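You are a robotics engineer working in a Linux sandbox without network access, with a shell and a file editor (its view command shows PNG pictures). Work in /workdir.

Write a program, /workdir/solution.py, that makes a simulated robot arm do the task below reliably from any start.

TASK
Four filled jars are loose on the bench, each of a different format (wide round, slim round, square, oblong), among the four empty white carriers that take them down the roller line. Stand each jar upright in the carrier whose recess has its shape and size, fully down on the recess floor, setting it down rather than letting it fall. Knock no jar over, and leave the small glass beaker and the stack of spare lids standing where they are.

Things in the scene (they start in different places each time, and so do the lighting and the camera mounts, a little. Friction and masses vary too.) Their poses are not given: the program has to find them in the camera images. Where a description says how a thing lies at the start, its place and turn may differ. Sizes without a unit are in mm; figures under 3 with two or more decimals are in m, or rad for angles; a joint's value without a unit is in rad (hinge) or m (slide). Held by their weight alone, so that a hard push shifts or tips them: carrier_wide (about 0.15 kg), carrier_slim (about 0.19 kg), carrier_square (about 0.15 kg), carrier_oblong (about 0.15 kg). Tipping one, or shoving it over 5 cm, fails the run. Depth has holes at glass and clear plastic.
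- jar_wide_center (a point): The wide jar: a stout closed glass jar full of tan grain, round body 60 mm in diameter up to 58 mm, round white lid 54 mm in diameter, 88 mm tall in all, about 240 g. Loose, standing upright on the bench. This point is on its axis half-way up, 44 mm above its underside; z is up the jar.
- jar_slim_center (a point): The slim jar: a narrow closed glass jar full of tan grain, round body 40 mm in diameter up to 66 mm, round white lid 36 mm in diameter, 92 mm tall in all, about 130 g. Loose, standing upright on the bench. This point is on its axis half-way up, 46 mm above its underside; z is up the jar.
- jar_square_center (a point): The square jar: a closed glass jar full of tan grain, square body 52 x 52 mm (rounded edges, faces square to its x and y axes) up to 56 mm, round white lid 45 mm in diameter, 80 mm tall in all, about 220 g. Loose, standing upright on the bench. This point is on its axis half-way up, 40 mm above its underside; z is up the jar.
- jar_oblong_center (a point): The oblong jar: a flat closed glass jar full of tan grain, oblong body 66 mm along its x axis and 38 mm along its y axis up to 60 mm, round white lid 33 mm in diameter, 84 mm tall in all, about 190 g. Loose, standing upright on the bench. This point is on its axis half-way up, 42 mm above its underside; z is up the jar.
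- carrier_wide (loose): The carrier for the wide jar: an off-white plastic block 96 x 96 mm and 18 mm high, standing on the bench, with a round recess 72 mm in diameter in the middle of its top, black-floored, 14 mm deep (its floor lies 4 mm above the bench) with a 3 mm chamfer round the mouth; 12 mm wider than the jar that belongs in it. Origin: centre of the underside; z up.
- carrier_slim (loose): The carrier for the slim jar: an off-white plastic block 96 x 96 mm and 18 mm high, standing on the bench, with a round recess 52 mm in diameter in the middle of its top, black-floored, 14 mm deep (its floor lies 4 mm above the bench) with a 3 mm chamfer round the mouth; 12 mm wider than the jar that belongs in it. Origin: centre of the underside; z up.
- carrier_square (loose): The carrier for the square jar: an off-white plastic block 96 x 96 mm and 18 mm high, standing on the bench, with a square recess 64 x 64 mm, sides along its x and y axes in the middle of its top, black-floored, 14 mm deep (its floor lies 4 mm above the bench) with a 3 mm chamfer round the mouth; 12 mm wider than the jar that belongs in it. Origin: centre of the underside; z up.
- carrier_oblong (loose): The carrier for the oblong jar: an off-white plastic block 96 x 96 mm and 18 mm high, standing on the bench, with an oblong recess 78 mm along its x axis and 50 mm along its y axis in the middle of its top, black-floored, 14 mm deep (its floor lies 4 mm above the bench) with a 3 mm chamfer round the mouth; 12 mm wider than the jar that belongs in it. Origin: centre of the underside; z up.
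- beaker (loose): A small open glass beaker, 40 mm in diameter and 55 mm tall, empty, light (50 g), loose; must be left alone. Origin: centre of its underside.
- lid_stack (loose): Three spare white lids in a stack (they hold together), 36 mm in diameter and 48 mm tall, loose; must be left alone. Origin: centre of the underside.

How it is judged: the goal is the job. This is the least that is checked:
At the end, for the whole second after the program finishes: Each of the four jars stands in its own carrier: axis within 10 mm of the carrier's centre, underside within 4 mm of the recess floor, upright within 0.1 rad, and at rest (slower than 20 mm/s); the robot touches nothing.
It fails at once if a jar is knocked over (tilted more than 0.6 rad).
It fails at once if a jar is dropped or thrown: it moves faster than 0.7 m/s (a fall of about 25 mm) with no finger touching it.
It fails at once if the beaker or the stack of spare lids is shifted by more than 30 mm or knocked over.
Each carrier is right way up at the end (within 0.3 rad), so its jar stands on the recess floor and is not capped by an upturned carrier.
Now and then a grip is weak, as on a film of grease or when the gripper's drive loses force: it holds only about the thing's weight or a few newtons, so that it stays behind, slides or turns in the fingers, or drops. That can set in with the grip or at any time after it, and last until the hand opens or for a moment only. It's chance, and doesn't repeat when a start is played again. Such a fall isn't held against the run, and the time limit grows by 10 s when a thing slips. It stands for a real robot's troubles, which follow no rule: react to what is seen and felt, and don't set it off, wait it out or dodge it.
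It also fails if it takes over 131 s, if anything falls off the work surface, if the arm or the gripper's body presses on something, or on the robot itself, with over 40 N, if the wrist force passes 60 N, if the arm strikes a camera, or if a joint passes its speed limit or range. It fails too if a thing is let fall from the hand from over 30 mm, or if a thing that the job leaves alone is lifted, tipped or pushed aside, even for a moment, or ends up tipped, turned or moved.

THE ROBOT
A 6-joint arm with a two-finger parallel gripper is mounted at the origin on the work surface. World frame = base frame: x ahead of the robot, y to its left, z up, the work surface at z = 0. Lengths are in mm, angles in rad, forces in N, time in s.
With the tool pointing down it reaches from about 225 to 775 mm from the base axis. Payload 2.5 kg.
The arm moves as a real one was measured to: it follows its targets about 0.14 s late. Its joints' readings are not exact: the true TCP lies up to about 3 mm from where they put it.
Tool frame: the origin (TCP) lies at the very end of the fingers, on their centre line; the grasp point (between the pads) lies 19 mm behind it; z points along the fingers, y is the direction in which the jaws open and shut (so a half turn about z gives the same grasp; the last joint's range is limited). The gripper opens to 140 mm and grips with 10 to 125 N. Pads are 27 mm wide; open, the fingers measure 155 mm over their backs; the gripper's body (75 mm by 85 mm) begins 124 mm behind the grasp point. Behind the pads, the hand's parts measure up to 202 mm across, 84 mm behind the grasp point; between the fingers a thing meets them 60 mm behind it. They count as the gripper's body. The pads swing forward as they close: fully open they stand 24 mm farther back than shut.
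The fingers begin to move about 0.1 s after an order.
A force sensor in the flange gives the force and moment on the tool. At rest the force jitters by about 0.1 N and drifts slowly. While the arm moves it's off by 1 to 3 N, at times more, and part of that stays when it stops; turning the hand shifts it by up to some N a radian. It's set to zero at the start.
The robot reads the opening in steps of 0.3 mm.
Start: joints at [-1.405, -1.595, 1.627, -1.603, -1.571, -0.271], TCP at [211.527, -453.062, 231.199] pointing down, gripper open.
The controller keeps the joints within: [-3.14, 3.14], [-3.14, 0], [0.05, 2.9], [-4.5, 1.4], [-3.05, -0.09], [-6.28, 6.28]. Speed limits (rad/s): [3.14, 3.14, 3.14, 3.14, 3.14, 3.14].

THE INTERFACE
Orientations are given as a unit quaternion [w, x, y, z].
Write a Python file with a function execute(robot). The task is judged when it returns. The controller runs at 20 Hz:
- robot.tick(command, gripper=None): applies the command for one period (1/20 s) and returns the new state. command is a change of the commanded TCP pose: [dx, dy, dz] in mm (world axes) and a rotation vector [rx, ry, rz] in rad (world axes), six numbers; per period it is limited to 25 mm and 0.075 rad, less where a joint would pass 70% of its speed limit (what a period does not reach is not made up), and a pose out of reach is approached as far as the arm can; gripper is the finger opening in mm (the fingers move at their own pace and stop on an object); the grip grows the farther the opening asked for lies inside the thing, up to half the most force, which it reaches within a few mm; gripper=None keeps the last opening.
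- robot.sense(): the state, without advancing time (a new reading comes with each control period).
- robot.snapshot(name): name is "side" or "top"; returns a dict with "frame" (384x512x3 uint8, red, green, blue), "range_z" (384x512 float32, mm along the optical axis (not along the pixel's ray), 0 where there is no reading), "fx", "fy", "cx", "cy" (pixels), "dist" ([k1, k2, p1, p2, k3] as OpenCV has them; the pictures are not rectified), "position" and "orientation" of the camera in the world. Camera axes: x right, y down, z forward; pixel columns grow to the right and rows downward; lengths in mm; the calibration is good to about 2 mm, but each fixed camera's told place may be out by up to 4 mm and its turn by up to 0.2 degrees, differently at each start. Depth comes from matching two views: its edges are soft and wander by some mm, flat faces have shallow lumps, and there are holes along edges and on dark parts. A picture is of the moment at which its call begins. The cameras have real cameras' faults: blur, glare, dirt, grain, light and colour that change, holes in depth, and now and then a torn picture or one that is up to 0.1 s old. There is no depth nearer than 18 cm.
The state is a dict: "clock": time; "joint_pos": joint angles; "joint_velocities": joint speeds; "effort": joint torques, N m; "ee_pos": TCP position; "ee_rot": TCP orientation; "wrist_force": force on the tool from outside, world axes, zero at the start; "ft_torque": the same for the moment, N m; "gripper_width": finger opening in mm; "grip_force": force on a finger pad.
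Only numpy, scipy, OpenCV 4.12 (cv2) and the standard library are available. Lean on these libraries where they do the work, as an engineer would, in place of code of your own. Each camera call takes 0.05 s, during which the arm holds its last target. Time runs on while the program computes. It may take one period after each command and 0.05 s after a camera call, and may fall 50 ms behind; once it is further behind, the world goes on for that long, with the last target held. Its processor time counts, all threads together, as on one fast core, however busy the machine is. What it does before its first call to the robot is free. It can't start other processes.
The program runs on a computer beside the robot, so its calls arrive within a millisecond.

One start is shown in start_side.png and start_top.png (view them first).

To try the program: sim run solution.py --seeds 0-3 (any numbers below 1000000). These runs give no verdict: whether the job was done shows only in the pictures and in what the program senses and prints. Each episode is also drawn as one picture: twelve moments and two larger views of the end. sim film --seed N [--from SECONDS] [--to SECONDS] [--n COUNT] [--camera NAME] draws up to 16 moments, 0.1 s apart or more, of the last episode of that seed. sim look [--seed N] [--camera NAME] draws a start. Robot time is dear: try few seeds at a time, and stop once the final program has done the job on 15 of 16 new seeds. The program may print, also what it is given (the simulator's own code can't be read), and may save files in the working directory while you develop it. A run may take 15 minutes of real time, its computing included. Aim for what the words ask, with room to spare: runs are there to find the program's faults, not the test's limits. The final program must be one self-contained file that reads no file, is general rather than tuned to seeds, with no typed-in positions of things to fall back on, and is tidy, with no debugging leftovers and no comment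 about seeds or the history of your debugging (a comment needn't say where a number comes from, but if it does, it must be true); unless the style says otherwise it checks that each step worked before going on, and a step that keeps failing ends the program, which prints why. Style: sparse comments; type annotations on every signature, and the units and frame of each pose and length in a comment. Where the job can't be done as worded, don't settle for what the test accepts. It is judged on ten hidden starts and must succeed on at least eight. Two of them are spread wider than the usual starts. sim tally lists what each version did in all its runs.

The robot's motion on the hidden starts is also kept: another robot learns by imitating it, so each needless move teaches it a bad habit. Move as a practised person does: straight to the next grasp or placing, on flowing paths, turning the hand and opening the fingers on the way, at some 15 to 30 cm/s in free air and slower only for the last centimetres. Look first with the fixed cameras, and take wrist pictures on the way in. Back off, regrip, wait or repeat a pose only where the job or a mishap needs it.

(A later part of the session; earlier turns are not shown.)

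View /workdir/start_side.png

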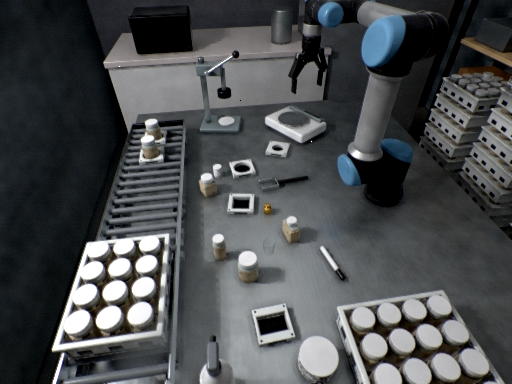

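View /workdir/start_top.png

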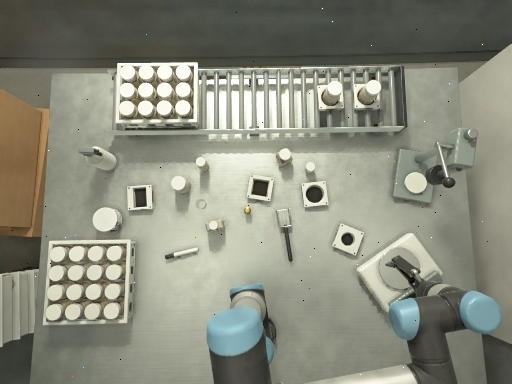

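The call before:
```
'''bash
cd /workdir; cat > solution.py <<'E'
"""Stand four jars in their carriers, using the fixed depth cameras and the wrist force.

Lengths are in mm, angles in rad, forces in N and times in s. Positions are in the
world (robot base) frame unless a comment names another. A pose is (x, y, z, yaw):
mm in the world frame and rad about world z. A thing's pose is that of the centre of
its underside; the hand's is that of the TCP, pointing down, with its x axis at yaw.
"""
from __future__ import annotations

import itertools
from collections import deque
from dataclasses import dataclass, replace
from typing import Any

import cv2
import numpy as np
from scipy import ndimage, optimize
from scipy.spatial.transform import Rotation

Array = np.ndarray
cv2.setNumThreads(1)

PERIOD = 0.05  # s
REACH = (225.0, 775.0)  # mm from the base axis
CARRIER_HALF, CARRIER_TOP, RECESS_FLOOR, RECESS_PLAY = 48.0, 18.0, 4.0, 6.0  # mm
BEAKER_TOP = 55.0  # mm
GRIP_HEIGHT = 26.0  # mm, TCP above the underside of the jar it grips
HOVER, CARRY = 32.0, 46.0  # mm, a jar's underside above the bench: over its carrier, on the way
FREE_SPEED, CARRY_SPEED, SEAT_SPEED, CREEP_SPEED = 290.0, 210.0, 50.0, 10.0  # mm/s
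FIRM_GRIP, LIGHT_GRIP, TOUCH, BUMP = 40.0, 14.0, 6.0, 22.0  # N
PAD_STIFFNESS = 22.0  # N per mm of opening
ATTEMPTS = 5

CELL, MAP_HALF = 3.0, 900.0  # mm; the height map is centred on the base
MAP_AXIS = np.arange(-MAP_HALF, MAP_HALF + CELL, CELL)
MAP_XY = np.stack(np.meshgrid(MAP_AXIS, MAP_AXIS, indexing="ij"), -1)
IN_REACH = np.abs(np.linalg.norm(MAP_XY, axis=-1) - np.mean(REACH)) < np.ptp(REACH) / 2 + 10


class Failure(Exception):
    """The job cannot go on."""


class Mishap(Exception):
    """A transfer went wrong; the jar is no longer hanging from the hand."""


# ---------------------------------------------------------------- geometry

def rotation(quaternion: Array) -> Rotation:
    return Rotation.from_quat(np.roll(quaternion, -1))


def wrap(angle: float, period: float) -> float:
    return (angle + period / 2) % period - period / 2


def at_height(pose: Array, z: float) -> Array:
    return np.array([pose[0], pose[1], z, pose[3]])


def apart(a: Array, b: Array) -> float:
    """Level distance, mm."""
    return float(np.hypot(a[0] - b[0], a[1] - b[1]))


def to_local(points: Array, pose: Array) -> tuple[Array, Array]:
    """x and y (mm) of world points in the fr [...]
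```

View /workdir/pics/plan.png

```text
0 0.89 0.39 T18.9 square w52 room 50/82 z231/46 (13,5ms) | oblong w66 room 87/99 z129/46 (29,2ms) | wide w60 room 75/73 z134/46 (26,26ms) | slim w40 room 7/40 z139/46 (24,7ms)
1 0.90 0.33 T20.0 wide w60 room 68/99 z231/46 (10,2ms) | oblong w66 room 38/99 z136/46 (18,8ms) | slim w40 room 26/81 z135/46 (33,11ms) | square w52 room 42/37 z138/46 (24,3ms)
2 0.92 0.31 T15.8 square w52 room 18/99 z231/46 (9,2ms) | wide w60 room 99/65 z134/46 (23,2ms) | slim w40 room 56/63 z139/56 (24,9ms) | oblong w66 room 42/58 z135/46 (20,2ms)
3 0.87 0.35 T19.1 oblong w66 room 63/55 z231/46 (27,3ms) | square w52 room 79/92 z128/46 (15,4ms) | wide w60 room 50/93 z135/46 (29,2ms) | slim w40 room 63/90 z139/46 (22,14ms)
4 1.04 0.35 T17.1 square w52 room 34/88 z231/46 (12,2ms) | wide w60 room 64/10 z134/66 (17,19ms) | slim w40 room 72/99 z139/46 (29,4ms) | oblong w66 room 65/81 z136/46 (20,2ms)
5 1.06 0.38 T17.6 wide w60 room 73/97 z231/72 (10,20ms) | square w52 room 62/67 z135/46 (19,4ms) | oblong w38 room 79/91 z128/81 (17,22ms) | slim w40 room 36/99 z133/46 (16,5ms)
6 0.83 0.40 T17.8 oblong w38 room 34/97 z231/46 (15,6ms) | square w52 room 80/82 z128/46 (27,3ms) | slim w40 room 35/-13 z134/123 (17,18ms) | wide w60 room 34/99 z169/46 (24,3ms)
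7 0.99 0.34 T17.1 slim w40 room 99/99 z231/46 (7,2ms) | wide w60 room 32/71 z139/46 (35,7ms) | oblong w38 room 37/76 z136/46 (16,2ms) | square w52 room 43/91 z128/84 (17,27ms)
8 0.91 0.36 T17.4 square w52 room 73/63 z231/46 (10,2ms) | oblong w38 room 34/51 z128/46 (25,2ms) | wide w60 room 63/53 z134/46 (33,19ms) | slim w40 room 52/87 z138/84 (18,16ms)
9 0.88 0.35 T17.1 oblong w38 room -11/50 z231/112 (13,18ms) | wide w60 room 43/66 z133/46 (20,3ms) | square w52 room 52/50 z135/46 (17,2ms) | slim w40 room 70/57 z135/80 (21,23ms)
10 0.82 0.38 T18.9 slim w40 room 59/91 z231/46 (3,10ms) | oblong w66 room 99/66 z136/77 (26,26ms) | square w52 room 99/64 z129/46 (29,2ms) | wide w60 room 31/75 z133/46 (13,2ms)
11 1.01 0.41 T21.1 oblong w66 room 63/99 z231/46 (13,8ms) | wide w60 room 48/99 z134/46 (26,2ms) | slim w40 room -20/99 z154/118 (26,14ms) | square w52 room 75/68 z137/81 (13,27ms)
12 0.83 0.44 T21.1 wide w60 room 41/57 z231/125 (13,25ms) | square w52 room 69/49 z135/46 (26,7ms) | oblong w66 room 67/35 z129/46 (25,5ms) | slim w40 room 90/99 z134/46 (21,11ms)
13 0.85 0.34 T17.4 wide w60 room 99/67 z231/46 (13,2ms) | slim w40 room 52/91 z139/46 (22,14ms) | oblong w66 room 31/67 z137/46 (28,3ms) | square w52 room 36/82 z128/64 (19,23ms)
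14 0.94 0.41 T18.6 wide w60 room 99/56 z231/72 (11,26ms) | square w52 room 34/61 z137/46 (25,2ms) | slim w40 room 64/95 z133/46 (16,9ms) | oblong w66 room 42/68 z135/86 (20,13ms)
15 0.86 0.32 T18.9 square w52 room 19/82 z231/46 (8,4ms) | wide w60 room 67/43 z133/46 (16,3ms) | slim w40 room 41/62 z138/46 (16,4ms) | oblong w38 room 99/68 z138/46 (25,11ms)
```

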